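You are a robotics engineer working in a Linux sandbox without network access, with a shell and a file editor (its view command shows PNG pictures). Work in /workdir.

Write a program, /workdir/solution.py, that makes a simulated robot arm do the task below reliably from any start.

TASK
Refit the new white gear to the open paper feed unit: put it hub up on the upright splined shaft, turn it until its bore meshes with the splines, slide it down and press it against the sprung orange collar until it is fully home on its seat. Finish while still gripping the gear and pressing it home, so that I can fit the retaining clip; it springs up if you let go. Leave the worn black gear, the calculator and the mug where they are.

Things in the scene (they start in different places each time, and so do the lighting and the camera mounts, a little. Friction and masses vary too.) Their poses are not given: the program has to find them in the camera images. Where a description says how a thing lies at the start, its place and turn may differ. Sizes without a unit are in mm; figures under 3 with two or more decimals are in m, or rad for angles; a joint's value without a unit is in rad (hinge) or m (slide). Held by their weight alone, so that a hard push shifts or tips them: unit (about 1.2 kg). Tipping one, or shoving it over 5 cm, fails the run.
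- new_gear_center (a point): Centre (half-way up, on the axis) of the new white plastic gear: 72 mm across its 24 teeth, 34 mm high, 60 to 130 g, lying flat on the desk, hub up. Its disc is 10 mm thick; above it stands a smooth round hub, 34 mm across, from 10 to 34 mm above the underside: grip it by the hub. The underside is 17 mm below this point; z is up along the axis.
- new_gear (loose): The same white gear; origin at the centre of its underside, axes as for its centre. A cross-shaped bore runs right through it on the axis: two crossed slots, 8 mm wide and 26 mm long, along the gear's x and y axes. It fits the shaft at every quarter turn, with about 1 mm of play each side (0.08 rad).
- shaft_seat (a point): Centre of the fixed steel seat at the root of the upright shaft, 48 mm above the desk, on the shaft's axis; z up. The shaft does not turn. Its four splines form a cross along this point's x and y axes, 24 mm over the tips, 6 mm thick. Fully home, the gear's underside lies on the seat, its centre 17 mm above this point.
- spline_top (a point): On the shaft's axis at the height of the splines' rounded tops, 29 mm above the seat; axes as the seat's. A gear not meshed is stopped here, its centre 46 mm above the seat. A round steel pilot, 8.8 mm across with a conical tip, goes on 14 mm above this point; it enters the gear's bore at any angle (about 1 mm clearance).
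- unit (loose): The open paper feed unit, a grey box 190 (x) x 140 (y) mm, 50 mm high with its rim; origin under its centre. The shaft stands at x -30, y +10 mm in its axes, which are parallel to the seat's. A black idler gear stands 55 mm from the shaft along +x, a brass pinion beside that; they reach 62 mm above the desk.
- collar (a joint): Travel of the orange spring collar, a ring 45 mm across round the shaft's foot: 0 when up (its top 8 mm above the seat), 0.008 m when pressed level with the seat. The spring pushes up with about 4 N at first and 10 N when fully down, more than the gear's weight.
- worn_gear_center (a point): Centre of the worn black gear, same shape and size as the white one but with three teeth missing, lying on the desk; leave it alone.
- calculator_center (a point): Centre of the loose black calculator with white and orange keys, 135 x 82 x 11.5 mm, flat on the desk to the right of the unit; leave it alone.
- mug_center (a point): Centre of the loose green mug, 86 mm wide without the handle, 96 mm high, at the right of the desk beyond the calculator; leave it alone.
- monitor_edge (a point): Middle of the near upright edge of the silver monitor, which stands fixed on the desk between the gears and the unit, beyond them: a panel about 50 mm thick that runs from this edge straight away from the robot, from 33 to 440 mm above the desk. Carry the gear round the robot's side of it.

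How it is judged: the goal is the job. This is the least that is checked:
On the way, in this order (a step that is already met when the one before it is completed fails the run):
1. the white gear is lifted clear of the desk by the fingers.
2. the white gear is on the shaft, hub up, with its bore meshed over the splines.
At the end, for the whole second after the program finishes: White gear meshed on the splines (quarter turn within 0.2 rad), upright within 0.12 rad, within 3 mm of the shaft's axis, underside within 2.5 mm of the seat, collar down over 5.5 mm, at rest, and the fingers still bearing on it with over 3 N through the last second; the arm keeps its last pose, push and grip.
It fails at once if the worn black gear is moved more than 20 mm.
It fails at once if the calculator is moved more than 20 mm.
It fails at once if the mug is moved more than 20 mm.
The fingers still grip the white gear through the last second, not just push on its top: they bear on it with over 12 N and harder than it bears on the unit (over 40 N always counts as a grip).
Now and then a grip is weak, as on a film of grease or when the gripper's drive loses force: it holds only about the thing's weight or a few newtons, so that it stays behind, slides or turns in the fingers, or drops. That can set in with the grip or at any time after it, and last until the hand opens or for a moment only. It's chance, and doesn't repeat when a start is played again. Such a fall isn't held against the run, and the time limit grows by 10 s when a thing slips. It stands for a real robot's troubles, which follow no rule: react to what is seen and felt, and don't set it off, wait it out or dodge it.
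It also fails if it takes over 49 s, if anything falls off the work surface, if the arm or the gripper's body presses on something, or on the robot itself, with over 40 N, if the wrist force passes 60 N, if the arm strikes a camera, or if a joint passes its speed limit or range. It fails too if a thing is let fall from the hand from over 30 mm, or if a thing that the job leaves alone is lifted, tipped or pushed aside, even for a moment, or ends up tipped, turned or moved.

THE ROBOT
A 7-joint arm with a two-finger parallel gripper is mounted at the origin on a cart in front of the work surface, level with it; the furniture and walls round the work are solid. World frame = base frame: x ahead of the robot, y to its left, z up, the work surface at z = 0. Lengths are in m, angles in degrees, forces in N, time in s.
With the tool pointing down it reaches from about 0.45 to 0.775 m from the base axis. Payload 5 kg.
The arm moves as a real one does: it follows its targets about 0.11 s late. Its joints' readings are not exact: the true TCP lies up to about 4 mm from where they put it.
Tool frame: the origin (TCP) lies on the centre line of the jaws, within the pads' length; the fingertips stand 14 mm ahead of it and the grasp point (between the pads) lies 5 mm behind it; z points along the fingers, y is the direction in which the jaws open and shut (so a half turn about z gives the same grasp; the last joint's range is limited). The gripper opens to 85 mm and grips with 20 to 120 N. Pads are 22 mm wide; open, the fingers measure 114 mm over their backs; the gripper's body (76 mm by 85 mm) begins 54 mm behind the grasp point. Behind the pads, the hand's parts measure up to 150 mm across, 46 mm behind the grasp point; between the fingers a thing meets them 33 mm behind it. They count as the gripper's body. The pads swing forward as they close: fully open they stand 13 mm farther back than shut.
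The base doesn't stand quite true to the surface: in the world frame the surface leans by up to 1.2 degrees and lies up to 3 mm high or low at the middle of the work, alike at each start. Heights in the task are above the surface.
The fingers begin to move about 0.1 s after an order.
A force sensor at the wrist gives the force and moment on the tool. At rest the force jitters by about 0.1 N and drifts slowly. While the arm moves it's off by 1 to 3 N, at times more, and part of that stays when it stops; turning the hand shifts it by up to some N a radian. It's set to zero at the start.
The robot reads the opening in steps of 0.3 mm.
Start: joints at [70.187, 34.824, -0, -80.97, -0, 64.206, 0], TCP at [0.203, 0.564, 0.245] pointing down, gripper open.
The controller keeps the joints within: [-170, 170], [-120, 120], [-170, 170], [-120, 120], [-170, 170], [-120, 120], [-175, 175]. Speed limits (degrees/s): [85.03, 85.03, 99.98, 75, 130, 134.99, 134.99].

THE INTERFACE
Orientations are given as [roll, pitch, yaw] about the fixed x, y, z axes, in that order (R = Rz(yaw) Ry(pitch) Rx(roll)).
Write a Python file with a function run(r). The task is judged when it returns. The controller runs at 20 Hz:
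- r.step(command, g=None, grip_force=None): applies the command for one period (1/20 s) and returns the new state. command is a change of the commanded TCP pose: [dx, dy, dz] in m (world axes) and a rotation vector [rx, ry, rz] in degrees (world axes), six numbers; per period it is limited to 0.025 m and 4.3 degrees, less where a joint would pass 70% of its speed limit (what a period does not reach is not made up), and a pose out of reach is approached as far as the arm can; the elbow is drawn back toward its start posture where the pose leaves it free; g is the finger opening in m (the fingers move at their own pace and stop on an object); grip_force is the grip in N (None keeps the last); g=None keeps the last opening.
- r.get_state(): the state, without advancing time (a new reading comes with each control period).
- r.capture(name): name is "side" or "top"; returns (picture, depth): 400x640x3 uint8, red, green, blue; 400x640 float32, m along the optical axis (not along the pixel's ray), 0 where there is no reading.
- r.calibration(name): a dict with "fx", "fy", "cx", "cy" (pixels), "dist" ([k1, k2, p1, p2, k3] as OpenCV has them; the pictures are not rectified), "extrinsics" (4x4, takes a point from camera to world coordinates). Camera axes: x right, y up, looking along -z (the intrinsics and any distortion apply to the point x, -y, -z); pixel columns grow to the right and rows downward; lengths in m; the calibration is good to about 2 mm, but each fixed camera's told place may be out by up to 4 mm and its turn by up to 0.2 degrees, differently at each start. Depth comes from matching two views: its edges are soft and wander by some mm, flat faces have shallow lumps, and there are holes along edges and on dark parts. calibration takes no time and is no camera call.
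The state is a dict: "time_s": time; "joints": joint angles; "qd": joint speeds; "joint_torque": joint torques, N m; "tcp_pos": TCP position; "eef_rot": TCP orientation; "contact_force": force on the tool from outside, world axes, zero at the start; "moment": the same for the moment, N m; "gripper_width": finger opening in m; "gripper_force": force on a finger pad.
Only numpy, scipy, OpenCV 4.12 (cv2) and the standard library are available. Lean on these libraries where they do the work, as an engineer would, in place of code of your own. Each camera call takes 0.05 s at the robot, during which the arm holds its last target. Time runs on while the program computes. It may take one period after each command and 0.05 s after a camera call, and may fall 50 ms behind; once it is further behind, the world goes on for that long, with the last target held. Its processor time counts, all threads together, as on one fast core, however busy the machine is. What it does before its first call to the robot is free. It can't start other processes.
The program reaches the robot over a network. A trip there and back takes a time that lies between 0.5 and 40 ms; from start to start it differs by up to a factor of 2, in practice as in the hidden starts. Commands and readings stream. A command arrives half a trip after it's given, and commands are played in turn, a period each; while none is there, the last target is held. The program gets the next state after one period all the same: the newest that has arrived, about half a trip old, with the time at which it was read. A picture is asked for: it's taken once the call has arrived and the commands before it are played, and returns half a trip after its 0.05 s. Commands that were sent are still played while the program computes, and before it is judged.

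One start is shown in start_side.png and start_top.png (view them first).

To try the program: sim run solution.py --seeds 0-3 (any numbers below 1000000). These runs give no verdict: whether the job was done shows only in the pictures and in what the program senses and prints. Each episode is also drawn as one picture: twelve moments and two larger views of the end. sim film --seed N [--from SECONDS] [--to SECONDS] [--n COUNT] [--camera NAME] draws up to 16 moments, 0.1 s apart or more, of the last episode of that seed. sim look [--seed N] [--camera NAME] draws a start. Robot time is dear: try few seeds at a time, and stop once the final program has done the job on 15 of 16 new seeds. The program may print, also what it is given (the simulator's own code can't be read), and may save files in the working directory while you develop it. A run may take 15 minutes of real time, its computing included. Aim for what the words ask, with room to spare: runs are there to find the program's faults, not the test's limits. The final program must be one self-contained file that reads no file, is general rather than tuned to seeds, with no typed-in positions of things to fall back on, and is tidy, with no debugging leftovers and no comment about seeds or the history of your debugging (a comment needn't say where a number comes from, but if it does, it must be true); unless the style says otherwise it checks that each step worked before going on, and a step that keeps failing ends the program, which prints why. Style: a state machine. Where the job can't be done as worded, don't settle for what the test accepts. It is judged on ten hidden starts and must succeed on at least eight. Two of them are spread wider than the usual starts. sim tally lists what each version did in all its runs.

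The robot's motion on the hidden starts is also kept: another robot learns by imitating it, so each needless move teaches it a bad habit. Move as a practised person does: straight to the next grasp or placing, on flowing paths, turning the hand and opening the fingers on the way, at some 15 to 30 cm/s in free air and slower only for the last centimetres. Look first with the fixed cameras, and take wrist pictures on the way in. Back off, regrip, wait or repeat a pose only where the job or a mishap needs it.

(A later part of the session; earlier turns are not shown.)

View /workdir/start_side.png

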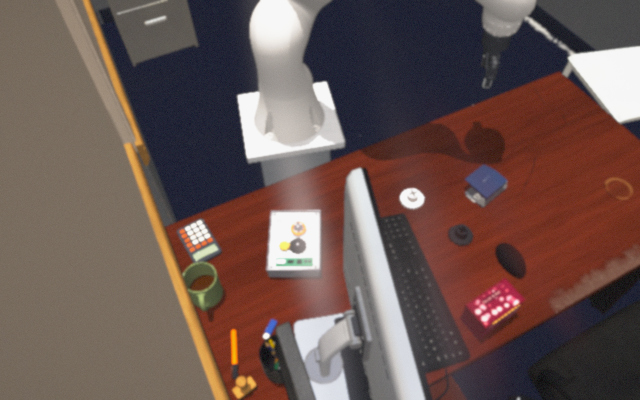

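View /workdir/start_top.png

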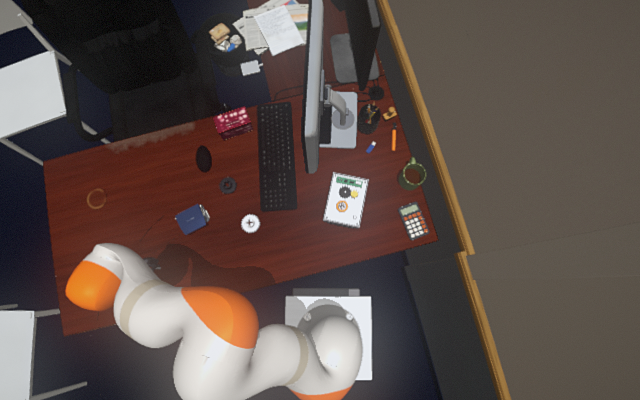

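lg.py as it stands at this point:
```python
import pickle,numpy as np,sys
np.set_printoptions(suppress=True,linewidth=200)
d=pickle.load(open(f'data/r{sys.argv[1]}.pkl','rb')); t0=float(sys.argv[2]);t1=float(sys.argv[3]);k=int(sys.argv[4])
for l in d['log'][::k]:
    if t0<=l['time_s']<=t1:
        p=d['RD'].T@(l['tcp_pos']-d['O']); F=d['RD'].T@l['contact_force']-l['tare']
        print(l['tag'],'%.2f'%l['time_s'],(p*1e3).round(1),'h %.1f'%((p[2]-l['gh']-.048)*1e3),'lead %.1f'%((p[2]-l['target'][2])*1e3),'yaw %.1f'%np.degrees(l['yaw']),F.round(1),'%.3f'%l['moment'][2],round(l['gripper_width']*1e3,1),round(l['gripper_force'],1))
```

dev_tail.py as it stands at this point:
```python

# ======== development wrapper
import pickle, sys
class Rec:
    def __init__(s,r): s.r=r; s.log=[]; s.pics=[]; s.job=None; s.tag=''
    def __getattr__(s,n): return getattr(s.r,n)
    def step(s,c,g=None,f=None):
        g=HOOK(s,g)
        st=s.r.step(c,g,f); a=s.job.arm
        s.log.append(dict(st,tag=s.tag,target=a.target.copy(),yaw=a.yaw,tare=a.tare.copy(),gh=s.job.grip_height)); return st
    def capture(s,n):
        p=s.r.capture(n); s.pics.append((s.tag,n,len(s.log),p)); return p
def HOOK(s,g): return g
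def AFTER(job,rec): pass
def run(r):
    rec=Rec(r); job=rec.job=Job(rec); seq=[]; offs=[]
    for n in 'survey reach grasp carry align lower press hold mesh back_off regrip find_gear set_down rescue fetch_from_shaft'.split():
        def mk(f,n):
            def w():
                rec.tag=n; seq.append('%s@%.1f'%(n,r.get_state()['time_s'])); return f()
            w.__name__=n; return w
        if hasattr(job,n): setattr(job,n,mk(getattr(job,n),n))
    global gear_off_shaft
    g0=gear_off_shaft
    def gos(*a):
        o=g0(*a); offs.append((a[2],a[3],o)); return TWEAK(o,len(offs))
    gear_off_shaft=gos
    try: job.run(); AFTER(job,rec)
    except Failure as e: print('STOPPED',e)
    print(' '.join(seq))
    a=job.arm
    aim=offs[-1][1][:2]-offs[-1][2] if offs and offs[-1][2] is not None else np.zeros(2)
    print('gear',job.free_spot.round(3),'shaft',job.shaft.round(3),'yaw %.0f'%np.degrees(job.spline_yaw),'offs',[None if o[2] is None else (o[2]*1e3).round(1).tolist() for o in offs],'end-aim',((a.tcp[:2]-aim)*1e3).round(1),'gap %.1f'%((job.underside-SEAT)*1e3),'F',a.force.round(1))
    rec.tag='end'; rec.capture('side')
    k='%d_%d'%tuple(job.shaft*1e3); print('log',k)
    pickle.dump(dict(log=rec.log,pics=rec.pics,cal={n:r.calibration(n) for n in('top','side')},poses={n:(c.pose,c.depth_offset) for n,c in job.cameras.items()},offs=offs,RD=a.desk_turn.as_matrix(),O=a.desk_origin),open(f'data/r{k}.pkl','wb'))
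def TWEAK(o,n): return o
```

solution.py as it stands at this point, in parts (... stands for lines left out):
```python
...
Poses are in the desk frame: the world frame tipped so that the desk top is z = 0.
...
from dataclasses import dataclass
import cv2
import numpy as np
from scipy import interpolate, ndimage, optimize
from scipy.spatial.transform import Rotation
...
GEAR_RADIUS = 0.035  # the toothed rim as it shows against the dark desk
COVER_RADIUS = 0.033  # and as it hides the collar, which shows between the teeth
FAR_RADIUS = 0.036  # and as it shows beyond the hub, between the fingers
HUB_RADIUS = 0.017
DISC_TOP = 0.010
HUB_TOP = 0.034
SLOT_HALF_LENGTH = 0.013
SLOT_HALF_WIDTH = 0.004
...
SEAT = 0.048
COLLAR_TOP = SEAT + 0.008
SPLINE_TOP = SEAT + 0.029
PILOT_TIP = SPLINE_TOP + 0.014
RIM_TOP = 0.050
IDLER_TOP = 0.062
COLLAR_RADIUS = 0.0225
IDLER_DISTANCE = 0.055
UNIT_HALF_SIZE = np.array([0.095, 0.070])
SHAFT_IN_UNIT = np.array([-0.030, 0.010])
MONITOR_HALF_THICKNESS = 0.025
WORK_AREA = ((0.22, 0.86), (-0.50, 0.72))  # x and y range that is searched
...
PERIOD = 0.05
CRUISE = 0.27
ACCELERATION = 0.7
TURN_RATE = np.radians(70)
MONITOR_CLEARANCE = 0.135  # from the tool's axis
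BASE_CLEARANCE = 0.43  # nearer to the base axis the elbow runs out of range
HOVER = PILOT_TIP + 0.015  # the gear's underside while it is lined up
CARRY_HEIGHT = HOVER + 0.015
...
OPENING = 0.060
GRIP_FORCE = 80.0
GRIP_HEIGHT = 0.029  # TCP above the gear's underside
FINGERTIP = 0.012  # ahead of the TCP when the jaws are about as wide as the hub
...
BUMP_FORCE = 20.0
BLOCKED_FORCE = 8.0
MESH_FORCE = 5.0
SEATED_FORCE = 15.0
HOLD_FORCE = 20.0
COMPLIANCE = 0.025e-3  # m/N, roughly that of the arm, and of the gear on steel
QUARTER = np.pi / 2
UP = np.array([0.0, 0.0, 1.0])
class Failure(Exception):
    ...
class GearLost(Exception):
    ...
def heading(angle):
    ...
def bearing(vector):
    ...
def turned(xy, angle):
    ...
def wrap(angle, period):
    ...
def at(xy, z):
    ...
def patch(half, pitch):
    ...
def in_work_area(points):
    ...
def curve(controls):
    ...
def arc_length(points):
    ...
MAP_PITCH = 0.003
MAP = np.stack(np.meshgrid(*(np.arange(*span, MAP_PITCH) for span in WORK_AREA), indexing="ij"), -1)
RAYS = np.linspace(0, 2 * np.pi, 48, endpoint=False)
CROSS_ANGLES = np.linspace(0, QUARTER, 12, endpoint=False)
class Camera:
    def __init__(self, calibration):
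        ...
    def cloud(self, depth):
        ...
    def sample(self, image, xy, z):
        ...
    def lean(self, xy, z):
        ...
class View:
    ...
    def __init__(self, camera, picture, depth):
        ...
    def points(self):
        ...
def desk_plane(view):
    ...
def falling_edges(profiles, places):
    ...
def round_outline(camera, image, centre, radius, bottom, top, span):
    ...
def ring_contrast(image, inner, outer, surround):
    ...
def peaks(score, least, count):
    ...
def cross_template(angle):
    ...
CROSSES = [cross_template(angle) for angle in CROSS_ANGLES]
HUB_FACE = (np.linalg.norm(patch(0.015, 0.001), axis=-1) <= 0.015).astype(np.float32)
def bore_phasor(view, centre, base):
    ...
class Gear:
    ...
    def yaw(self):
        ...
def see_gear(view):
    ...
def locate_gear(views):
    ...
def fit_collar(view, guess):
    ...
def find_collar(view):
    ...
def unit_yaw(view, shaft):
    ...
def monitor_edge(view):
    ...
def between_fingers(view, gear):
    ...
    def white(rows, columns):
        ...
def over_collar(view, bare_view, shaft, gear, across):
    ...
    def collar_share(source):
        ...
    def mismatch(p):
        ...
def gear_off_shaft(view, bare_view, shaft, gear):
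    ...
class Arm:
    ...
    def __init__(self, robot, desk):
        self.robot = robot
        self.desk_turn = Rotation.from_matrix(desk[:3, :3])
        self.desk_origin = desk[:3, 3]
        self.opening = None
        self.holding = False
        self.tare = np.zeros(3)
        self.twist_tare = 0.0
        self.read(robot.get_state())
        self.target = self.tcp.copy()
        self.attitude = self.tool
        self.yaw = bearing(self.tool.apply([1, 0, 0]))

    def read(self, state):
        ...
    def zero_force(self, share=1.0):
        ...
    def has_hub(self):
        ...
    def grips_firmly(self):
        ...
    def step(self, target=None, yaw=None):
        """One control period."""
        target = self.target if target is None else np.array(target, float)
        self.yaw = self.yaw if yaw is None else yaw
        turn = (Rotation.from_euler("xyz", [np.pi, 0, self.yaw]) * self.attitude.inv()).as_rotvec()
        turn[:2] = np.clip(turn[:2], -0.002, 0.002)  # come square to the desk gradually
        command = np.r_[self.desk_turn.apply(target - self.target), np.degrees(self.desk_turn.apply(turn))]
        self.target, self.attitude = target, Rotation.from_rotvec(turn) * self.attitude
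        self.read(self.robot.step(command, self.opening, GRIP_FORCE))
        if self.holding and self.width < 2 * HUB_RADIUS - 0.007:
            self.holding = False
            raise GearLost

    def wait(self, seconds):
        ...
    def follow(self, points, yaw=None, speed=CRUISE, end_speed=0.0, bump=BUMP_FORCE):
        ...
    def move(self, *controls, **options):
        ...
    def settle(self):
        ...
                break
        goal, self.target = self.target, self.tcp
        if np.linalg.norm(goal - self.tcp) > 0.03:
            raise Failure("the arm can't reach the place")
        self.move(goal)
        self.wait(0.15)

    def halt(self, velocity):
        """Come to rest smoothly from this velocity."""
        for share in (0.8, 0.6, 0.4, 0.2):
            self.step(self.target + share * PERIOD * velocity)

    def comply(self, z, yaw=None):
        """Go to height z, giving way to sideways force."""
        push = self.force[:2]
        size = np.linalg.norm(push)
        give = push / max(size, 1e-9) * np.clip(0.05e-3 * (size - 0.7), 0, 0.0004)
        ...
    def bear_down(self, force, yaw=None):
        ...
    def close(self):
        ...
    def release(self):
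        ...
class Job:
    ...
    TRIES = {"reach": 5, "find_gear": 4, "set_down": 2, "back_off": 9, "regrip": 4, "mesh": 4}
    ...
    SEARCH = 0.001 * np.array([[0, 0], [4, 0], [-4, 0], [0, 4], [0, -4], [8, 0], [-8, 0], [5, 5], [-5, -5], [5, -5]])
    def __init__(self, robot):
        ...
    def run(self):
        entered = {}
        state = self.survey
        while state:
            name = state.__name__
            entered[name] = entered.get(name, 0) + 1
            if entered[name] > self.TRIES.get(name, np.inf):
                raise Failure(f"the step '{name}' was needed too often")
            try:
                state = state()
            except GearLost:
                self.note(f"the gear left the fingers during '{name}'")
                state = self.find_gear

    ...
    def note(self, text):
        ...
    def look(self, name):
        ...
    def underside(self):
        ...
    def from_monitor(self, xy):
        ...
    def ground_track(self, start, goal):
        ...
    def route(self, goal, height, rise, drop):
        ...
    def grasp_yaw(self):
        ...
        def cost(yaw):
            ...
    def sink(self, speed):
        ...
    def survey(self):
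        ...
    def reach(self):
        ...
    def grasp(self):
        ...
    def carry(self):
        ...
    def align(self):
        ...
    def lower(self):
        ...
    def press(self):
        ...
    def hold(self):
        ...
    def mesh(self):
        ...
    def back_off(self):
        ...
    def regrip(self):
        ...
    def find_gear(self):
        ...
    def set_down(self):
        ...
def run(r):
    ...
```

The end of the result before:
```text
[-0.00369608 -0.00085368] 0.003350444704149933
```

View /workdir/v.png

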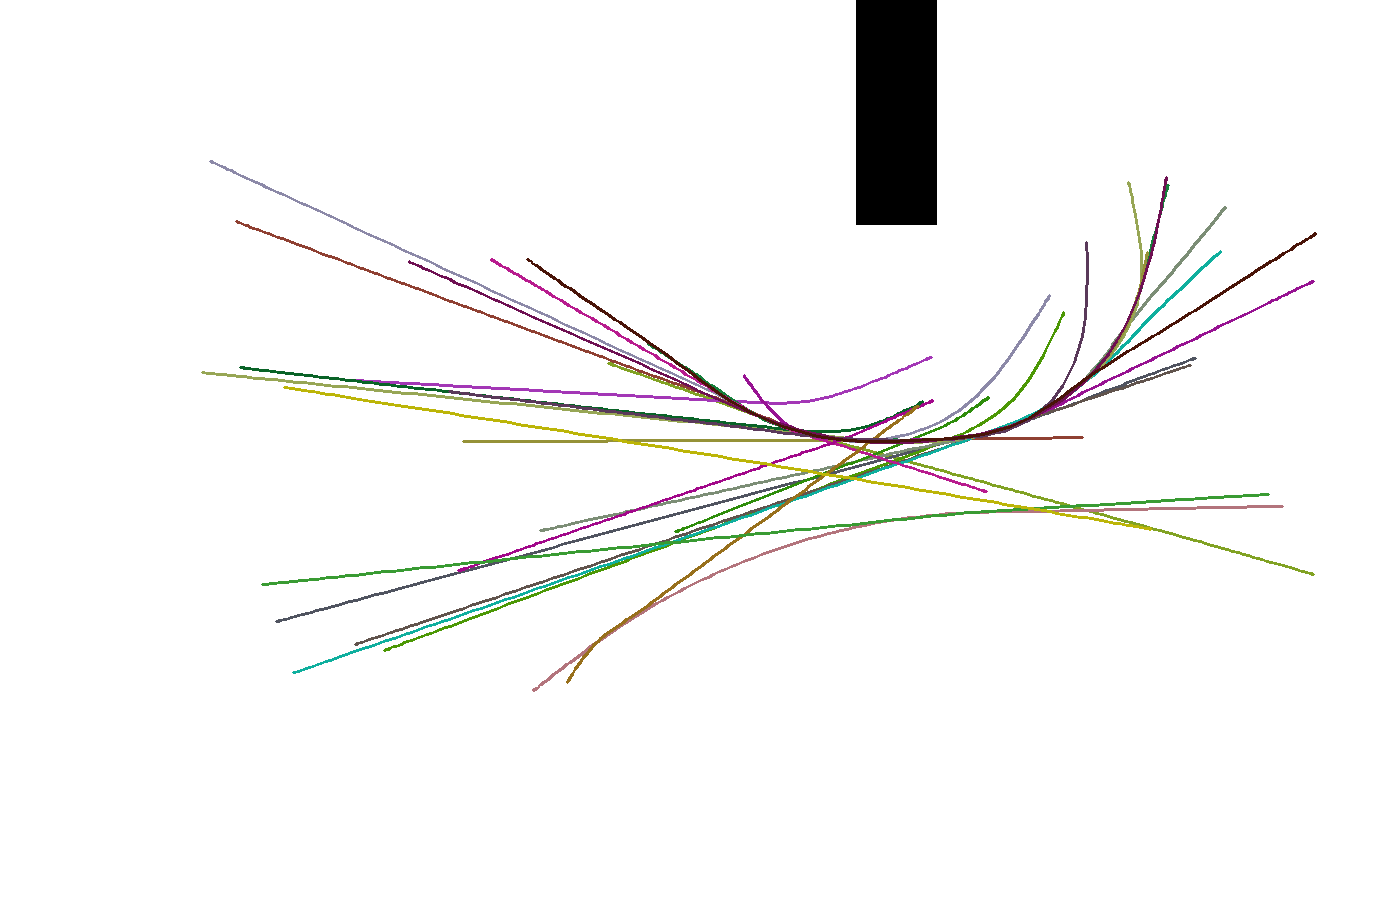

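```bash
cd /workdir; python3 - <<'E'
s=open('solution.py').read()
def rep(a,b):
    global s
    assert s.count(a)==1,a
    s=s.replace(a,b)
rep("        self.attitude = self.tool\n","        self.stride = np.zeros(3)  # the last period's travel\n        self.attitude = self.tool\n")
rep("""        command = np.r_[self.desk_turn.apply(target - self.target), np.degrees(self.desk_turn.apply(turn))]
""","""        self.stride = target - self.target
        command = np.r_[self.desk_turn.apply(self.stride), np.degrees(self.desk_turn.apply(turn))]
""")
rep('''    def halt(self, velocity):
        """Come to rest smoothly from this velocity."""
        for share in (0.8, 0.6, 0.4, 0.2):
            self.step(self.target + share * PERIOD * velocity)
''','''    def brake(self):
        """Come to rest smoothly from a fast move."""
        while np.linalg.norm(self.stride) > 0.002:
            self.step(self.target + 0.6 * self.stride)
''')
rep("""            self.holding = False
            raise GearLost""","""            self.release()
            self.brake()
            raise GearLost""")
rep("                state = self.find_gear\n","                state = self.regrip if name in (\"lower\", \"mesh\", \"press\", \"hold\") else self.find_gear\n")
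open('solution.py','w').write(s)
E
cat > h1.py <<'E'
SC={(449,18):('carry',0),(462,-69):('carry',12),(549,-33):('carry',26),(448,-73):('carry',30),(502,-38):('align',0),(462,-19):('lower',16)}
def scen(s):
    return SC[min(SC,key=lambda k:np.linalg.norm(np.array(k)-s.job.shaft*1e3))]
def HOOK(s,g):
    tag,n=scen(s)
    if not hasattr(s,'t0') and s.tag==tag: s.t0=len(s.log)+n
    if hasattr(s,'t0') and s.t0-(2 if n==0 and tag=='carry' else 0)<=len(s.log)<s.t0+(7 if n==0 else 4): return .038
    return g
E
cat solution.py dev_tail.py h1.py > dev.py; sim run dev.py --seeds 0,1,2,6,7,9
```

```text
seed 0: ran (14.59 s, 0.05 s of it while the program computed)
  peaks (forces smoothed over 0.04 s; joint_speed as a share of its limit): {'wrist_N': 25.19, 'joint_speed': 0.56}
  printed:
     3.91 s: the gear left the fingers during 'carry'
    13.22 s: done: the gear is home, pressed with 23 N and gripped with 81 N
    survey@0.0 reach@0.2 grasp@2.8 carry@3.2 find_gear@3.9 reach@4.3 grasp@5.5 carry@5.9 align@8.4 lower@9.1 press@11.4 hold@12.8
    gear [0.584 0.424] shaft [0.449 0.019] yaw -33 offs [[-2.7, 5.8]] end-aim [-0.5  0.7] gap -0.6 F [-0.   0.2 22.5]
    log 449_18
seed 1: ran (32.82 s, 0.05 s of it while the program computed)
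  peaks (forces smoothed over 0.04 s; joint_speed as a share of its limit): {'wrist_N': 50.42, 'joint_speed': 0.39}
  printed:
     4.07 s: the gear left the fingers during 'carry'
     9.80 s: the fingers touched something on the way down
    22.12 s: stopped 28.4 mm above the seat
    31.47 s: done: the gear is home, pressed with 20 N and gripped with 81 N
    survey@0.0 reach@0.2 grasp@2.5 carry@2.9 find_gear@4.1 reach@7.2 grasp@10.1 set_down@10.4 find_gear@14.7 reach@15.9 grasp@16.9 carry@17.3 align@19.9 lower@20.5 mesh@22.1 lower@29.3 press@29.8 hold@31.1
    gear [0.484 0.396] shaft [ 0.462 -0.069] yaw 31 offs [[0.6, 3.6]] end-aim [-0.1 -0. ] gap 0.0 F [ 0.7  0.1 20.4]
    log 462_-69
seed 2: ran (25.91 s, 0.05 s of it while the program computed)
  peaks (forces smoothed over 0.04 s; joint_speed as a share of its limit): {'wrist_N': 25.66, 'joint_speed': 0.44}
  printed:
     4.81 s: the gear left the fingers during 'carry'
    19.05 s: the gear has slid in the fingers or is held weakly (30 N)
    22.20 s: the gear has slid in the fingers or is held weakly (9 N)
    24.55 s: done: the gear is home, pressed with 16 N and gripped with 80 N
    survey@0.0 reach@0.2 grasp@2.5 carry@2.9 find_gear@4.8 reach@8.7 grasp@11.8 carry@12.2 align@13.7 lower@14.3 press@16.7 hold@18.6 regrip@19.1 lower@20.2 press@20.2 hold@21.8 regrip@22.2 lower@23.4 press@23.4 hold@24.1
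    gear [0.458 0.335] shaft [ 0.549 -0.033] yaw -28 offs [[1.5, 4.5]] end-aim [-0.4 -0.2] gap 1.1 F [ 1.  -0.  16.4]
    log 549_-32
seed 6: stopped at 12.37 s: the force at the wrist passed 60 N (12.37 s, 0.06 s of it while the program computed)
  peaks (forces smoothed over 0.04 s; joint_speed as a share of its limit): {'wrist_N': 65.91, 'joint_speed': 0.44}
  printed:
     5.08 s: the gear left the fingers during 'carry'
seed 7: ran (11.57 s, 0.05 s of it while the program computed)
  peaks (forces smoothed over 0.04 s; joint_speed as a share of its limit): {'wrist_N': 12.67, 'joint_speed': 0.46}
  printed:
     6.18 s: the gear left the fingers during 'align'
    STOPPED the gear has fallen where it can't be seen
    survey@0.0 reach@0.2 grasp@2.8 carry@3.2 align@5.6 find_gear@6.2
    gear [0.558 0.352] shaft [ 0.502 -0.038] yaw -19 offs [[2.8, 3.7]] end-aim [-298.5  606.3] gap 162.9 F [-0.1  0.4  1.6]
    log 502_-37
seed 9: stopped at 8.78 s: the force at the wrist passed 60 N (8.78 s, 0.05 s of it while the program computed)
  peaks (forces smoothed over 0.04 s; joint_speed as a share of its limit): {'wrist_N': 60.15, 'joint_speed': 0.34}
  printed:
     6.92 s: the gear left the fingers during 'lower'
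seed 0 drawn, picture: /workdir/pics/film_25_0.png
seed 1 drawn, picture: /workdir/pics/film_25_1.png
seed 2 drawn, picture: /workdir/pics/film_25_2.png
seed 6 drawn, picture: /workdir/pics/film_25_6.png
seed 7 drawn, picture: /workdir/pics/film_25_7.png
seed 9 drawn, picture: /workdir/pics/film_25_9.png
6 run
```

View /workdir/pics/film_25_6.png

```bash
cd /workdir; python3 lg.py 549_-32 15.5 25 2; python3 - <<'E'
from solution import *
import pickle
T=[]
for k in ('449_18','462_-69','549_-32','502_-37'):
    d=pickle.load(open(f'data/r{k}.pkl','rb'))
    for tag,n,i,(pic,dep) in d['pics']:
        if tag=='find_gear':
            cam=Camera(d['cal'][n]); cam.pose,cam.depth_offset=d['poses'][n]
            g=see_gear(View(cam,pic,dep)); print(k,n,i,g, g and np.degrees(g.yaw))
            im=cam.sample(pic,np.array([.47,.17])+patch(.3,.0013)[::-1,::-1][80:-80],.02).copy(); cv2.putText(im,k+n,(5,20),0,.6,(0,255,255),2); T.append(im)
while len(T)%4: T.append(T[0]*0)
cv2.imwrite('v.png',np.vstack([np.hstack(T[i:i+4]) for i in range(0,len(T),4)])[...,::-1])
E
```

View /workdir/v.png

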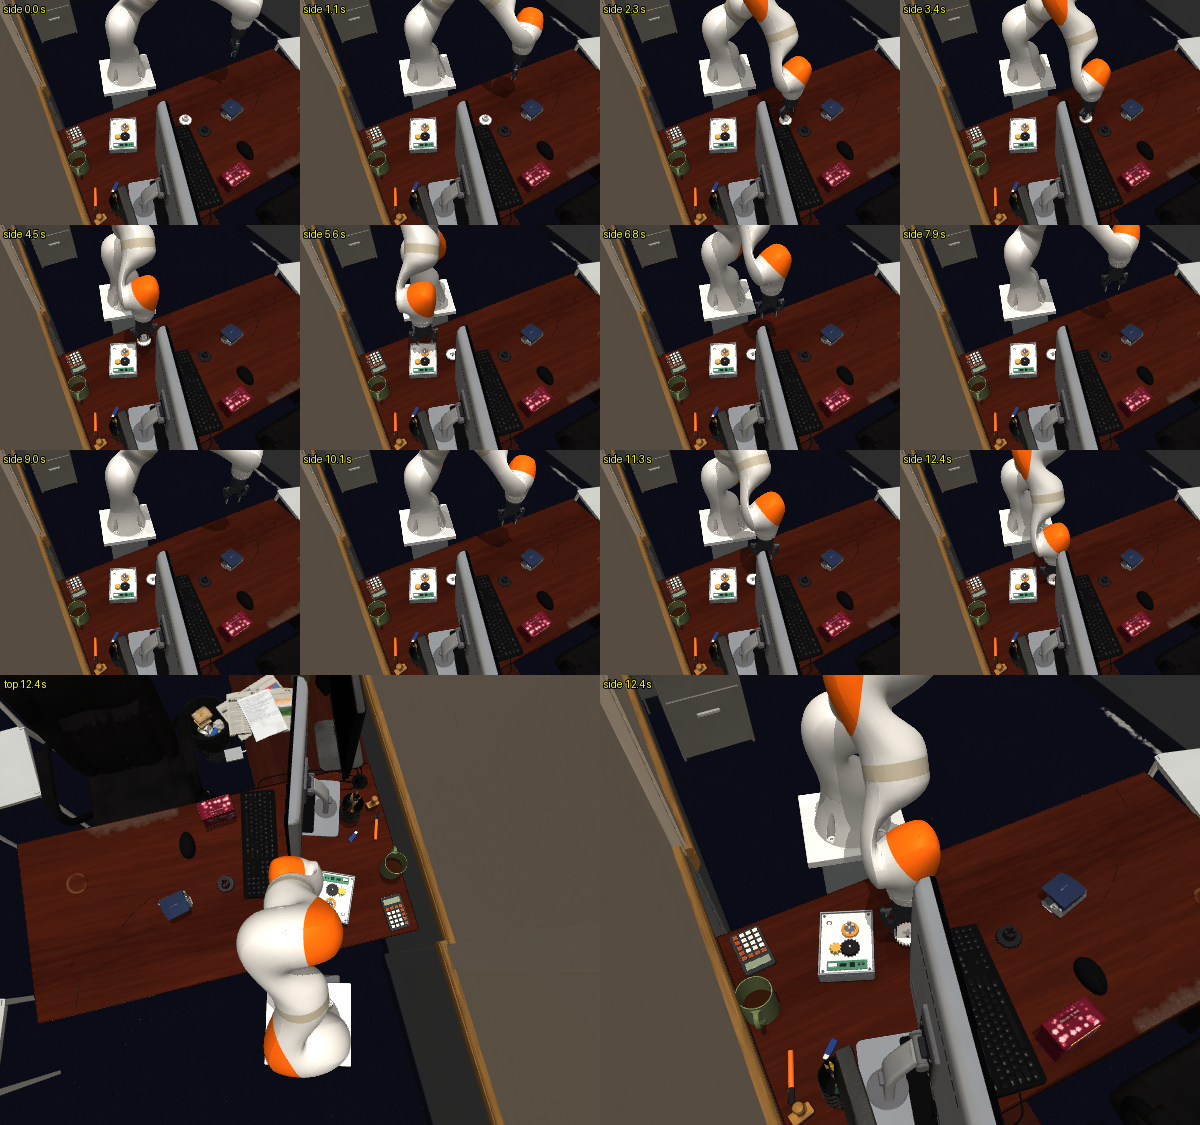

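```text
lower 15.55 [547.7 -37.5 109.4] h 32.4 lead 1.1 yaw -5.4 [-0.1  0.3  0.6] -0.010 33.3 32.3
lower 15.65 [547.7 -37.4 108.4] h 31.4 lead 1.0 yaw -5.4 [0.  0.3 0.6] -0.012 33.3 32.3
lower 15.75 [547.7 -37.4 107.4] h 30.4 lead 1.0 yaw -5.4 [-0.2  0.4  0.7] -0.009 33.3 32.3
lower 15.85 [547.7 -37.4 106.5] h 29.5 lead 0.9 yaw -5.4 [-0.3  0.4  0.6] -0.009 33.3 32.3
lower 15.95 [547.7 -37.4 105.6] h 28.6 lead 1.0 yaw -5.4 [0.2 0.2 0.6] -0.006 33.3 32.3
lower 16.05 [547.8 -37.4 104.7] h 27.7 lead 1.0 yaw -5.4 [-0.2  0.2  0.6] -0.011 33.3 32.3
lower 16.15 [547.8 -37.4 103.7] h 26.7 lead 1.1 yaw -5.4 [-0.3  0.1  0.5] -0.013 33.3 32.3
lower 16.25 [547.8 -37.4 102.7] h 25.7 lead 1.1 yaw -5.4 [-0.1  0.1  0.6] -0.004 33.3 32.3
lower 16.35 [547.7 -37.4 101.7] h 24.7 lead 1.2 yaw -5.4 [0.2 0.2 0.8] -0.005 33.3 32.3
lower 16.45 [547.8 -37.4 100.5] h 23.5 lead 1.6 yaw -5.4 [-0.1  0.2  0.4] -0.012 33.3 32.3
lower 16.55 [547.7 -37.4  99. ] h 22.0 lead 2.1 yaw -5.4 [ 0.  -0.1  0.4] -0.008 33.3 32.3
lower 16.65 [547.7 -37.4  96.9] h 19.9 lead 2.5 yaw -5.4 [-0.1  0.1  0.6] -0.010 33.3 32.3
press 16.75 [547.8 -37.4  94.6] h 17.6 lead 2.7 yaw -5.4 [-0.4 -0.   0.7] -0.003 33.3 32.3
press 16.85 [547.7 -37.4  92. ] h 15.0 lead 2.6 yaw -5.4 [-0.1 -0.1  0.6] -0.011 33.3 32.3
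press 16.95 [547.8 -37.4  89.5] h 12.5 lead 2.6 yaw -5.4 [0.1 0.  0.6] -0.004 33.3 32.3
press 17.05 [547.7 -37.4  87.1] h 10.1 lead 2.2 yaw -5.4 [-0.   0.3  0.4] -0.009 33.3 32.3
press 17.15 [547.7 -37.4  85.1] h 8.1 lead 1.8 yaw -5.4 [-1.   0.6  4.7] 0.003 33.6 32.2
press 17.25 [547.8 -37.4  83.6] h 6.6 lead 1.5 yaw -5.4 [0.1 0.5 4.6] 0.003 33.6 32.3
press 17.35 [547.9 -37.4  82.3] h 5.3 lead 1.4 yaw -5.4 [0.  0.7 4.7] 0.008 33.6 32.3
press 17.45 [547.9 -37.4  81.2] h 4.2 lead 1.3 yaw -5.4 [0.1 0.3 4.4] 0.012 33.6 32.3
press 17.55 [547.9 -37.4  80.1] h 3.1 lead 1.1 yaw -5.4 [0.  0.2 5.5] 0.011 33.6 32.4
press 17.65 [547.9 -37.4  79.2] h 2.2 lead 1.0 yaw -5.4 [-0.2 -0.2  6.1] 0.015 33.6 32.3
press 17.75 [547.8 -37.4  78.4] h 1.4 lead 0.9 yaw -5.4 [-0.5 -0.1  6.2] 0.016 33.6 32.3
press 17.85 [547.9 -37.4  77.7] h 0.7 lead 0.9 yaw -5.4 [-0.5 -0.   7.2] 0.005 33.6 32.3
press 17.95 [547.9 -37.5  77.1] h 0.1 lead 0.9 yaw -5.4 [-0.6 -0.2  7.5] 0.009 33.6 32.3
press 18.05 [547.9 -37.4  76.4] h -0.6 lead 0.8 yaw -5.4 [-0.5 -0.2  8.1] 0.010 33.6 32.3
press 18.15 [547.9 -37.5  75.9] h -1.1 lead 0.9 yaw -5.4 [-0.7 -0.2  8.2] 0.001 33.6 32.3
press 18.25 [547.9 -37.4  75.3] h -1.7 lead 0.9 yaw -5.4 [-0.7 -0.1  9.1] 0.004 33.6 32.3
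press 18.35 [547.9 -37.5  74.7] h -2.3 lead 0.9 yaw -5.4 [-0.6 -0.3  9.3] 0.012 33.9 32.4
press 18.45 [547.9 -37.5  74.1] h -2.9 lead 0.8 yaw -5.4 [-0.8 -0.1  9.7] 0.007 33.9 32.4
press 18.55 [547.9 -37.5  73.6] h -3.4 lead 0.8 yaw -5.4 [-0.9 -0.1  9.8] 0.008 33.9 32.3
press 18.65 [548.  -37.5  73.2] h -3.8 lead 0.8 yaw -5.4 [-2.4 -0.1 20.2] 0.006 33.9 34.1
hold 18.75 [548.1 -37.5  73.2] h -3.8 lead 0.4 yaw -5.4 [-2.  -0.1 21.3] 0.008 34.2 32.1
hold 18.85 [548.  -37.5  73.2] h -3.8 lead 0.6 yaw -5.4 [ 0.4 -0.  16.7] 0.008 34.2 29.8
hold 18.95 [548.  -37.5  73.2] h -3.8 lead 0.5 yaw -5.4 [ 0.4  0.2 17.9] 0.008 34.2 30.3
hold 19.05 [548.  -37.5  73.2] h -3.8 lead 0.6 yaw -5.4 [ 0.4  0.1 18.1] 0.011 34.2 30.3
regrip 19.15 [548.  -37.5  73.2] h -3.8 lead 0.6 yaw -5.4 [ 0.5  0.  17.4] 0.008 34.2 30.1
regrip 19.25 [547.8 -37.1  73. ] h -4.0 lead 0.3 yaw -5.4 [0.4 5.4 8.5] -0.017 45.9 3.5
regrip 19.35 [547.6 -37.1  73.1] h -3.9 lead -2.3 yaw -5.4 [0.4 4.  6.1] -0.014 59.4 2.5
regrip 19.45 [547.6 -37.1  75.6] h -1.4 lead -3.8 yaw -5.4 [0.5 3.5 4.3] -0.008 60.0 1.7
regrip 19.55 [547.4 -37.3  79.2] h 2.2 lead -4.1 yaw -5.4 [-0.   0.2  1.1] -0.009 60.0 0.0
regrip 19.65 [547.5 -37.5  82.9] h 5.9 lead -2.1 yaw -5.4 [0.1 0.  1.8] -0.007 60.0 0.0
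regrip 19.75 [547.5 -37.4  84.7] h 7.7 lead -0.3 yaw -5.4 [-0.2  0.2  1.8] -0.005 60.0 0.0
regrip 19.85 [547.4 -37.4  85. ] h 8.0 lead -0.0 yaw -5.4 [-0.  -0.1 -0.2] -0.007 60.0 0.0
regrip 19.95 [547.4 -37.4  85. ] h 8.0 lead 0.0 yaw -5.4 [ 0.2 -0.  -0.5] -0.005 55.4 0.0
regrip 20.05 [547.4 -37.4  85. ] h 8.0 lead 0.0 yaw -5.4 [ 0.1 -0.  -0.3] -0.011 40.5 0.0
regrip 20.15 [547.5 -37.4  85.1] h 8.1 lead 0.1 yaw -5.4 [-0.4  0.   3. ] 0.008 31.9 78.9
press 20.25 [547.5 -37.4  85.1] h 8.1 lead 1.0 yaw -5.4 [-0.5  0.1  3.3] 0.010 31.9 78.9
press 20.35 [547.5 -37.5  84.3] h 7.3 lead 1.7 yaw -5.4 [-0.4 -0.2  3.7] 0.010 31.9 78.9
press 20.45 [547.5 -37.5  82.9] h 5.9 lead 1.5 yaw -5.4 [-0.5 -0.   4.7] 0.012 31.9 79.0
press 20.55 [547.5 -37.5  81.6] h 4.6 lead 1.3 yaw -5.4 [-0.6 -0.1  5.4] 0.015 31.9 79.0
press 20.65 [547.5 -37.4  80.5] h 3.5 lead 1.2 yaw -5.4 [-0.8  0.2  6.3] 0.022 31.9 79.1
press 20.75 [547.5 -37.4  79.6] h 2.6 lead 1.1 yaw -5.4 [-0.9  0.2  7.1] 0.014 31.9 79.1
press 20.85 [547.5 -37.5  78.7] h 1.7 lead 1.0 yaw -5.4 [-1.  -0.2  7.5] 0.014 31.9 79.3
press 20.95 [547.6 -37.5  78. ] h 1.0 lead 0.9 yaw -5.4 [ 0.4 -0.3  5. ] 0.007 34.7 9.8
press 21.05 [547.5 -37.4  77.3] h 0.3 lead 0.8 yaw -5.4 [ 0.4 -0.1  5.8] -0.003 34.7 7.3
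press 21.15 [547.6 -37.4  76.7] h -0.3 lead 0.9 yaw -5.4 [ 0.2 -0.4  5.9] -0.004 35.0 7.2
press 21.25 [547.6 -37.5  76.1] h -0.9 lead 0.9 yaw -5.4 [ 0.1 -0.2  6.3] 0.001 35.0 7.2
press 21.35 [547.5 -37.5  75.5] h -1.5 lead 0.9 yaw -5.4 [ 0.1 -0.2  6.8] -0.001 35.0 7.2
press 21.45 [547.5 -37.5  74.9] h -2.1 lead 0.9 yaw -5.4 [-0.1 -0.4  7.1] -0.000 35.0 7.2
press 21.55 [547.6 -37.5  74.3] h -2.7 lead 0.9 yaw -5.4 [ 0.  -0.3  7.5] 0.001 35.0 7.2
press 21.65 [547.6 -37.5  73.8] h -3.2 lead 0.9 yaw -5.4 [-0.4 -0.4  8.1] 0.001 35.0 7.2
press 21.75 [547.6 -37.5  73.1] h -3.9 lead 0.9 yaw -5.4 [-0.6 -0.4 11.1] -0.002 35.0 8.6
hold 21.85 [547.9 -37.5  72.9] h -4.1 lead 0.4 yaw -5.4 [-0.9 -0.5 25.2] -0.008 35.3 13.1
hold 21.95 [547.9 -37.5  73.1] h -3.9 lead 0.6 yaw -5.4 [ 0.4 -0.3 15.7] -0.004 35.3 8.1
hold 22.05 [547.9 -37.5  73. ] h -4.0 lead 0.6 yaw -5.4 [ 0.6 -0.5 16.8] 0.003 35.3 8.7
hold 22.15 [547.9 -37.5  73. ] h -4.0 lead 0.6 yaw -5.4 [ 0.4 -0.5 17.3] 0.009 35.3 8.9
regrip 22.25 [547.9 -37.6  73. ] h -4.0 lead 0.6 yaw -5.4 [ 0.4 -0.7 17. ] 0.005 35.3 8.8
regrip 22.35 [547.7 -37.4  72.9] h -4.1 lead 0.4 yaw -5.4 [1.7 5.5 7.4] -0.010 39.9 3.8
regrip 22.45 [547.5 -37.   72.7] h -4.3 lead -0.6 yaw -5.4 [0.8 5.5 5.4] -0.014 54.5 2.8
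regrip 22.55 [547.4 -37.2  73.9] h -3.1 lead -3.4 yaw -5.4 [1.1 4.  3.4] 0.006 60.0 2.2
regrip 22.65 [547.5 -37.2  77.3] h 0.3 lead -4.0 yaw -5.4 [0.5 1.8 1.3] -0.006 60.0 0.6
regrip 22.75 [547.3 -37.4  81.1] h 4.1 lead -3.5 yaw -5.4 [-0.4 -0.1 -0.1] -0.010 60.0 0.0
regrip 22.85 [547.4 -37.4  84.1] h 7.1 lead -0.9 yaw -5.4 [-0.1  0.1  0.1] -0.010 60.0 0.0
regrip 22.95 [547.3 -37.5  84.9] h 7.9 lead -0.1 yaw -5.4 [ 0.1  0.2 -0.2] -0.013 60.0 0.0
regrip 23.05 [547.3 -37.5  85. ] h 8.0 lead 0.0 yaw -5.4 [-0.1 -0.1  0. ] -0.009 60.0 0.0
regrip 23.15 [547.3 -37.4  85.1] h 8.1 lead 0.1 yaw -5.4 [ 0.1 -0.4  0.4] -0.007 47.9 0.0
regrip 23.25 [547.3 -37.7  85.1] h 8.1 lead 0.1 yaw -5.4 [0.2 0.6 3.2] -0.023 33.3 38.2
regrip 23.35 [547.4 -37.6  85.1] h 8.1 lead 0.1 yaw -5.4 [-0.3 -1.4  3.8] -0.004 31.6 78.9
press 23.45 [547.4 -37.5  85. ] h 8.0 lead 1.2 yaw -5.4 [-0.2 -1.3  4.4] 0.001 31.6 78.9
press 23.55 [547.4 -37.6  83.9] h 6.9 lead 1.4 yaw -5.4 [-0.  -0.9  4.6] -0.005 31.6 78.9
press 23.65 [547.4 -37.6  82.8] h 5.8 lead 1.4 yaw -5.4 [ 0.1 -0.3  5.5] -0.007 31.6 78.9
press 23.75 [547.4 -37.6  81.7] h 4.7 lead 1.3 yaw -5.4 [-0.  -0.2  6.3] -0.007 31.6 79.0
press 23.85 [547.4 -37.6  80.7] h 3.7 lead 1.3 yaw -5.4 [-0.4 -0.7  7.1] -0.011 31.6 79.0
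press 23.95 [547.4 -37.6  79.7] h 2.7 lead 1.2 yaw -5.4 [-0.8 -0.6  7.7] -0.003 31.9 79.1
press 24.05 [547.5 -37.7  78.8] h 1.8 lead 1.1 yaw -5.4 [-0.6 -0.5  8.3] -0.009 31.9 79.2
press 24.15 [547.4 -37.6  78.1] h 1.1 lead 1.0 yaw -5.4 [-1.7  0.1 16.4] -0.010 31.9 80.1
hold 24.25 [547.5 -37.6  78. ] h 1.0 lead 0.3 yaw -5.4 [-4.2  0.1 24.2] -0.009 31.9 81.0
hold 24.35 [547.4 -37.6  78.1] h 1.1 lead 0.6 yaw -5.4 [-0.7 -0.1 16.8] -0.014 31.9 80.2
hold 24.45 [547.3 -37.6  78.1] h 1.1 lead 0.5 yaw -5.4 [ 0.6 -0.1 17.3] -0.008 31.9 80.2
hold 24.55 [547.3 -37.7  78.1] h 1.1 lead 0.6 yaw -5.4 [ 1.  -0.  16.4] -0.014 31.9 80.2
449_18 side 82 Gear(xy=array([0.57617972, 0.42830041]), base=0.0, phasor=np.complex128(-0.08113543435683207+0.06855034957209617j)) 34.9514840926138
462_-69 side 85 Gear(xy=array([0.48556121, 0.27964685]), base=np.float64(0.010474869035020928), phasor=np.complex128(0.04657713809536314+0.0017102643586850985j)) 0.5257242575669587
462_-69 top 137 Gear(xy=array([0.48788778, 0.28796274]), base=0.0, phasor=np.complex128(-0.001998186578783063-0.0381897652979291j)) -23.24878277120973
462_-69 side 137 Gear(xy=array([0.48483507, 0.28073287]), base=np.float64(0.009334731497875299), phasor=np.complex128(0.003061046031722616-0.0458098729433751j)) -21.544285254890003
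462_-69 side 310 Gear(xy=array([0.48617413, 0.39608508]), base=0.0, phasor=np.complex128(-0.03430709434542492+0.015844401921934127j)) 38.80264990814333
549_-32 side 100 None None
549_-32 top 167 Gear(xy=array([0.47548012, 0.05568233]), base=0.0, phasor=np.complex128(0.05577259123908841-0.09198627228010259j)) -14.692742027349537
549_-32 side 167 None None
502_-37 side 126 None None
502_-37 top 196 None None
502_-37 side 196 None None
```

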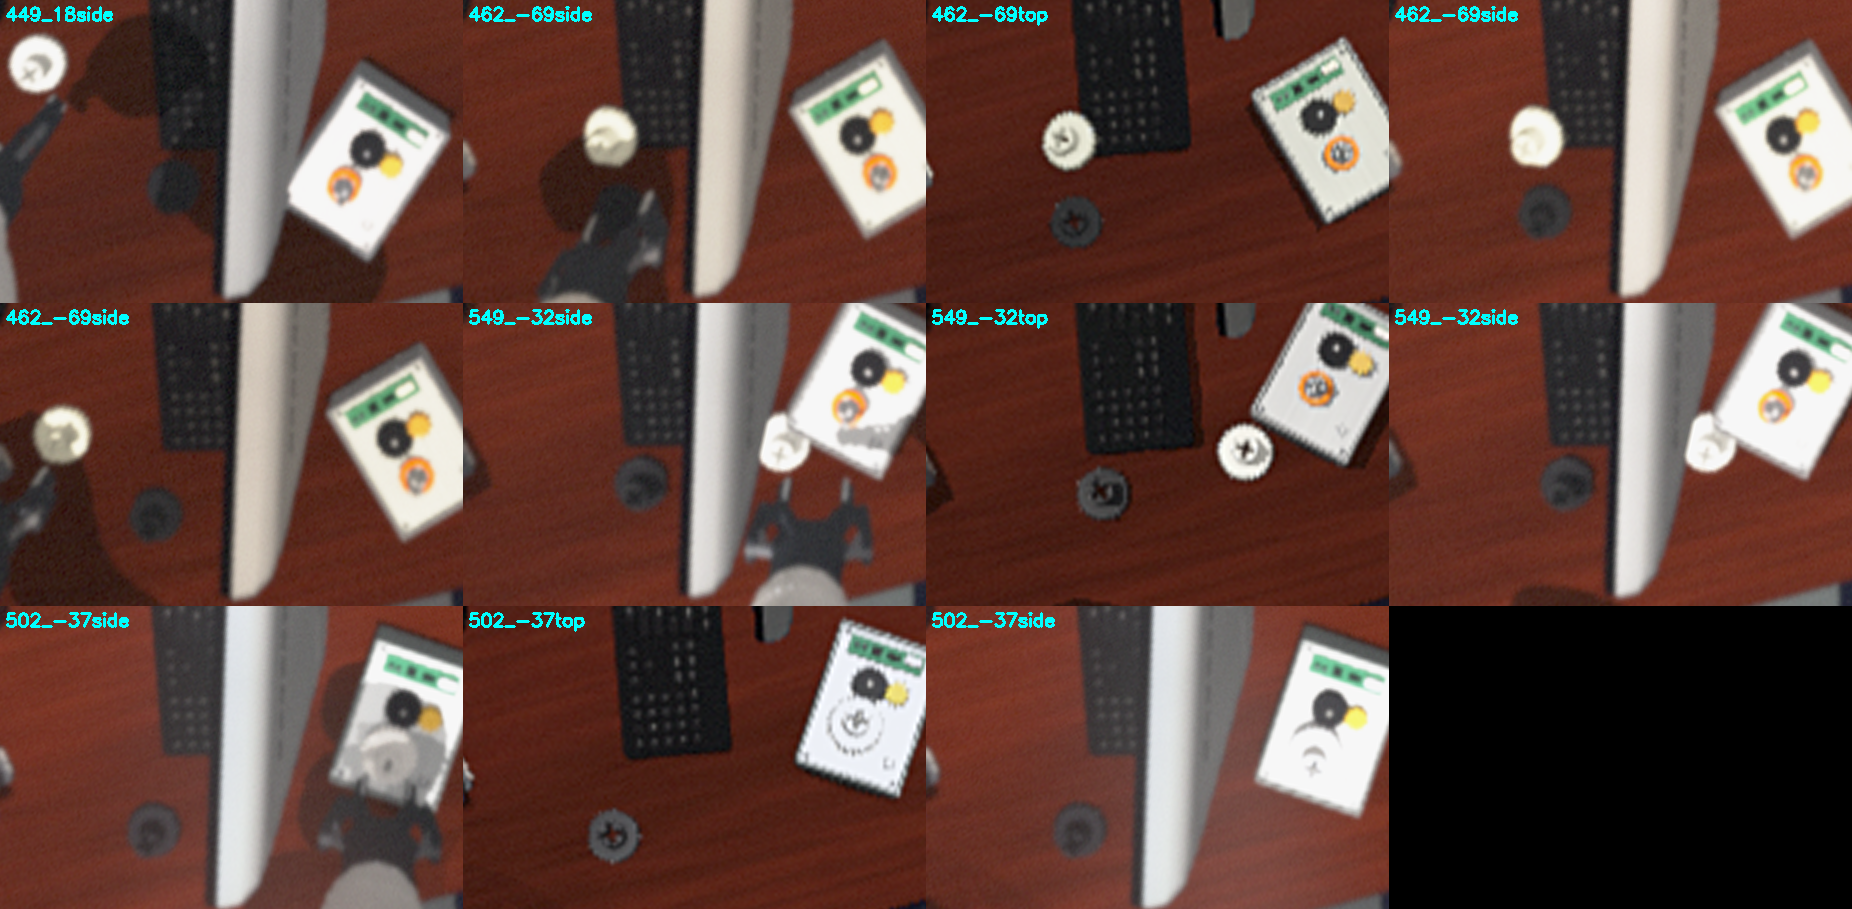

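```bash
cd /workdir; sim film --seed 6 --from 8.5 --to 9 --n 1 --camera top; sim film --seed 9 --from 6.5 --to 8.8 --n 12 --camera side; python3 lg.py 549_-32 11.8 15 2; python3 lg.py 462_-69 9.3 10.6 1;
```

```text
picture: /workdir/pics/part_1_6.png
picture: /workdir/pics/part_2_9.png
grasp 11.89 [475.4  55.7  30.5] h -46.5 lead 1.5 yaw 7.9 [-0.5 -0.7 -0.2] -0.008 60.0 0.0
grasp 11.99 [475.4  55.7  29.2] h -47.8 lead 0.2 yaw 7.9 [-0.6 -0.4 -0.1] -0.011 55.4 0.0
grasp 12.09 [475.5  55.6  29. ] h -48.0 lead 0.0 yaw 7.9 [-0.5 -1.3  1.2] 0.003 40.5 1.1
grasp 12.19 [475.5  55.7  29.4] h -47.6 lead 0.4 yaw 7.9 [-6.3 -0.9 26.4] 0.028 31.9 76.9
carry 12.29 [475.5  55.7  29.4] h -47.6 lead -0.6 yaw 7.8 [-5.9 -0.9 23.9] 0.030 31.9 77.1
carry 12.39 [475.4  55.7  30.6] h -46.4 lead -5.9 yaw 7.4 [-0.5 -0.2 -2.2] -0.003 31.9 79.3
carry 12.49 [475.3  55.6  36.8] h -40.2 lead -12.9 yaw 6.7 [-0.2 -1.2 -2.7] -0.005 31.9 79.3
carry 12.59 [475.4  55.1  49.6] h -27.4 lead -19.8 yaw 5.6 [-0.6 -0.9 -3.1] -0.008 31.9 79.3
carry 12.69 [475.6  53.7  68.9] h -8.1 lead -25.7 yaw 4.2 [-0.6 -0.4 -1.5] -0.002 31.9 79.3
carry 12.79 [476.   50.   93.2] h 16.2 lead -26.6 yaw 2.7 [ 0.2  1.4 -0.4] -0.011 31.9 79.3
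carry 12.89 [476.5  42.8 118. ] h 41.0 lead -23.8 yaw 1.0 [-1.9  2.2 -0.7] -0.005 31.9 79.3
carry 12.99 [480.1  29.7 139.2] h 62.2 lead -10.8 yaw -0.6 [-2.5  0.5  2.3] -0.013 31.9 79.3
carry 13.09 [490.6  11.6 148.5] h 71.5 lead -1.4 yaw -2.1 [-0.9 -0.5  0.8] -0.007 31.9 79.3
carry 13.19 [504.   -4.5 149.8] h 72.8 lead 0.3 yaw -3.4 [ 0.1 -2.3 -1.2] -0.009 31.9 79.3
carry 13.29 [517.5 -16.3 149.5] h 72.5 lead 0.9 yaw -4.4 [ 0.1 -0.4 -0.9] -0.006 31.9 79.3
carry 13.39 [529.2 -24.  148.6] h 71.6 lead 1.9 yaw -5.1 [ 0.6 -0.8 -1.4] -0.015 31.9 79.3
carry 13.49 [538.5 -28.6 146.6] h 69.6 lead 3.3 yaw -5.4 [-0.1 -0.5 -0.8] -0.013 31.9 79.3
carry 13.59 [545.  -31.3 143.4] h 66.4 lead 4.7 yaw -5.4 [-0.5 -1.2 -0.9] -0.003 32.7 42.8
carry 13.69 [548.2 -32.5 139. ] h 62.0 lead 3.3 yaw -5.4 [ 0.1 -0.7 -1.4] -0.012 33.3 32.6
align 13.79 [549.1 -32.8 136. ] h 59.0 lead 1.0 yaw -5.4 [-0.5 -0.8 -1.4] -0.006 33.3 32.3
align 13.95 [549.2 -32.9 135. ] h 58.0 lead 0.6 yaw -5.4 [-0.   0.3  0.5] -0.010 33.3 32.3
align 14.05 [549.1 -33.5 134.2] h 57.2 lead 2.3 yaw -5.4 [0.1 0.4 0.9] -0.003 33.3 32.3
align 14.15 [548.6 -34.9 132. ] h 55.0 lead 2.7 yaw -5.4 [0.2 0.1 0.7] -0.007 33.3 32.3
align 14.25 [548.2 -36.1 129.5] h 52.5 lead 2.9 yaw -5.4 [-0.2  0.2  0.5] -0.007 33.3 32.3
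align 14.35 [547.9 -37.  126.7] h 49.7 lead 2.7 yaw -5.4 [-0.2 -0.   0.3] -0.009 33.3 32.3
lower 14.45 [547.7 -37.4 124.3] h 47.3 lead 1.7 yaw -5.4 [-0.1  0.1  0.3] -0.005 33.3 32.3
lower 14.55 [547.7 -37.4 122.7] h 45.7 lead 1.5 yaw -5.4 [-0.4  0.2  0.2] -0.002 33.3 32.3
lower 14.65 [547.7 -37.4 121.3] h 44.3 lead 1.5 yaw -5.4 [-0.1  0.4  0.7] -0.005 33.3 32.3
lower 14.75 [547.7 -37.5 119.9] h 42.9 lead 1.5 yaw -5.4 [0.1 0.1 0.7] -0.011 33.3 32.3
lower 14.85 [547.7 -37.4 118.5] h 41.5 lead 1.5 yaw -5.4 [-0.1  0.2  0.3] -0.010 33.3 32.3
lower 14.95 [547.7 -37.4 117.1] h 40.1 lead 1.5 yaw -5.4 [-0.4  0.   0.5] -0.006 33.3 32.3
reach 9.30 [484.3 286.3  78. ] h 1.0 lead 15.9 yaw 34.8 [-0.1  0.  -0.7] -0.001 60.0 0.0
reach 9.35 [484.9 285.6  70.2] h -6.8 lead 13.8 yaw 34.9 [-1.1 -1.1 -0.6] 0.003 60.0 0.0
reach 9.40 [485.4 285.1  63.4] h -13.6 lead 12.0 yaw 34.9 [-1.1 -0.1 -1.3] 0.005 60.0 0.0
reach 9.45 [485.7 284.8  57.4] h -19.6 lead 10.3 yaw 34.9 [-1.2  0.2 -0.8] 0.003 60.0 0.0
reach 9.50 [486.  284.6  52.4] h -24.6 lead 8.9 yaw 34.9 [-1.  -0.4 -0.9] 0.001 60.0 0.0
reach 9.55 [486.1 284.5  48. ] h -29.0 lead 7.7 yaw 34.9 [-0.7  0.2 -0.2] 0.000 60.0 0.0
reach 9.60 [486.2 284.4  44.1] h -32.9 lead 6.6 yaw 34.9 [-1.2  0.2 -0.1] 0.006 60.0 0.0
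reach 9.65 [486.2 284.4  40.9] h -36.1 lead 5.1 yaw 34.9 [-0.8 -0.7 -0.5] 0.001 60.0 0.0
reach 9.70 [486.2 284.4  38.2] h -38.8 lead 3.5 yaw 34.9 [-0.4 -0.3  3.4] 0.004 60.0 1.6
reach 9.75 [486.3 284.4  36.4] h -40.6 lead 2.8 yaw 34.9 [-3.4 -1.9 28.8] -0.068 60.0 14.9
reach 9.80 [486.6 284.4  35.8] h -41.2 lead -0.6 yaw 34.9 [-11.4  -7.   60.9] -0.339 60.0 30.5
reach 9.85 [486.7 284.4  36.1] h -40.9 lead -1.0 yaw 34.9 [-7.3 -2.7 35.6] -0.172 60.0 17.7
reach 9.90 [486.6 284.5  36.7] h -40.3 lead -2.2 yaw 34.9 [-3.9 -0.2 11.2] -0.062 60.0 5.7
reach 9.95 [486.5 284.5  37.5] h -39.5 lead -3.0 yaw 34.9 [-1.5  0.2  0.1] 0.000 60.0 0.4
reach 10.00 [486.5 284.4  38.9] h -38.1 lead -2.6 yaw 34.9 [-1.1  0.6  1. ] 0.001 60.0 0.6
reach 10.05 [486.5 284.5  40.2] h -36.8 lead -1.6 yaw 34.9 [-0.5 -0.2  0.7] -0.001 60.0 0.0
grasp 10.10 [486.6 284.4  41.1] h -35.9 lead -0.7 yaw 34.9 [-0.6 -0.3  0.3] 0.004 60.0 0.0
grasp 10.15 [486.6 284.4  41.6] h -35.4 lead -0.2 yaw 34.9 [-0.9 -0.3  0.5] -0.005 60.0 0.0
grasp 10.20 [486.6 284.4  41.7] h -35.3 lead -0.1 yaw 34.9 [-0.8 -0.3  0.1] 0.006 55.4 0.0
grasp 10.25 [486.6 284.4  41.8] h -35.2 lead -0.0 yaw 34.9 [-0.8 -0.4  0. ] 0.000 47.9 0.0
grasp 10.30 [486.6 284.4  41.8] h -35.2 lead 0.0 yaw 34.9 [ 0.  -1.6  0.5] 0.003 40.5 0.7
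grasp 10.35 [486.7 284.5  41.9] h -35.1 lead 0.1 yaw 34.9 [-3.6 -0.2 22.5] -0.054 33.6 58.0
grasp 10.40 [486.8 284.7  42.2] h -34.8 lead 0.4 yaw 34.9 [-2.5  0.7 14.5] 0.016 32.4 76.6
grasp 10.45 [486.9 284.7  42.2] h -34.8 lead 0.4 yaw 34.9 [-2.5  0.8 14.3] 0.023 32.4 76.5
set_down 10.50 [486.9 284.7  42.3] h -42.9 lead -0.4 yaw 34.9 [-2.4  0.8 13.7] 0.025 32.4 76.5
set_down 10.55 [486.8 284.7  42.5] h -42.7 lead -2.7 yaw 34.9 [-0.5  1.3  4.4] 0.028 32.4 76.6
set_down 10.60 [486.6 284.5  43.3] h -41.8 lead -6.1 yaw 34.9 [-0.4 -0.5 -2.6] -0.003 32.1 76.5
```

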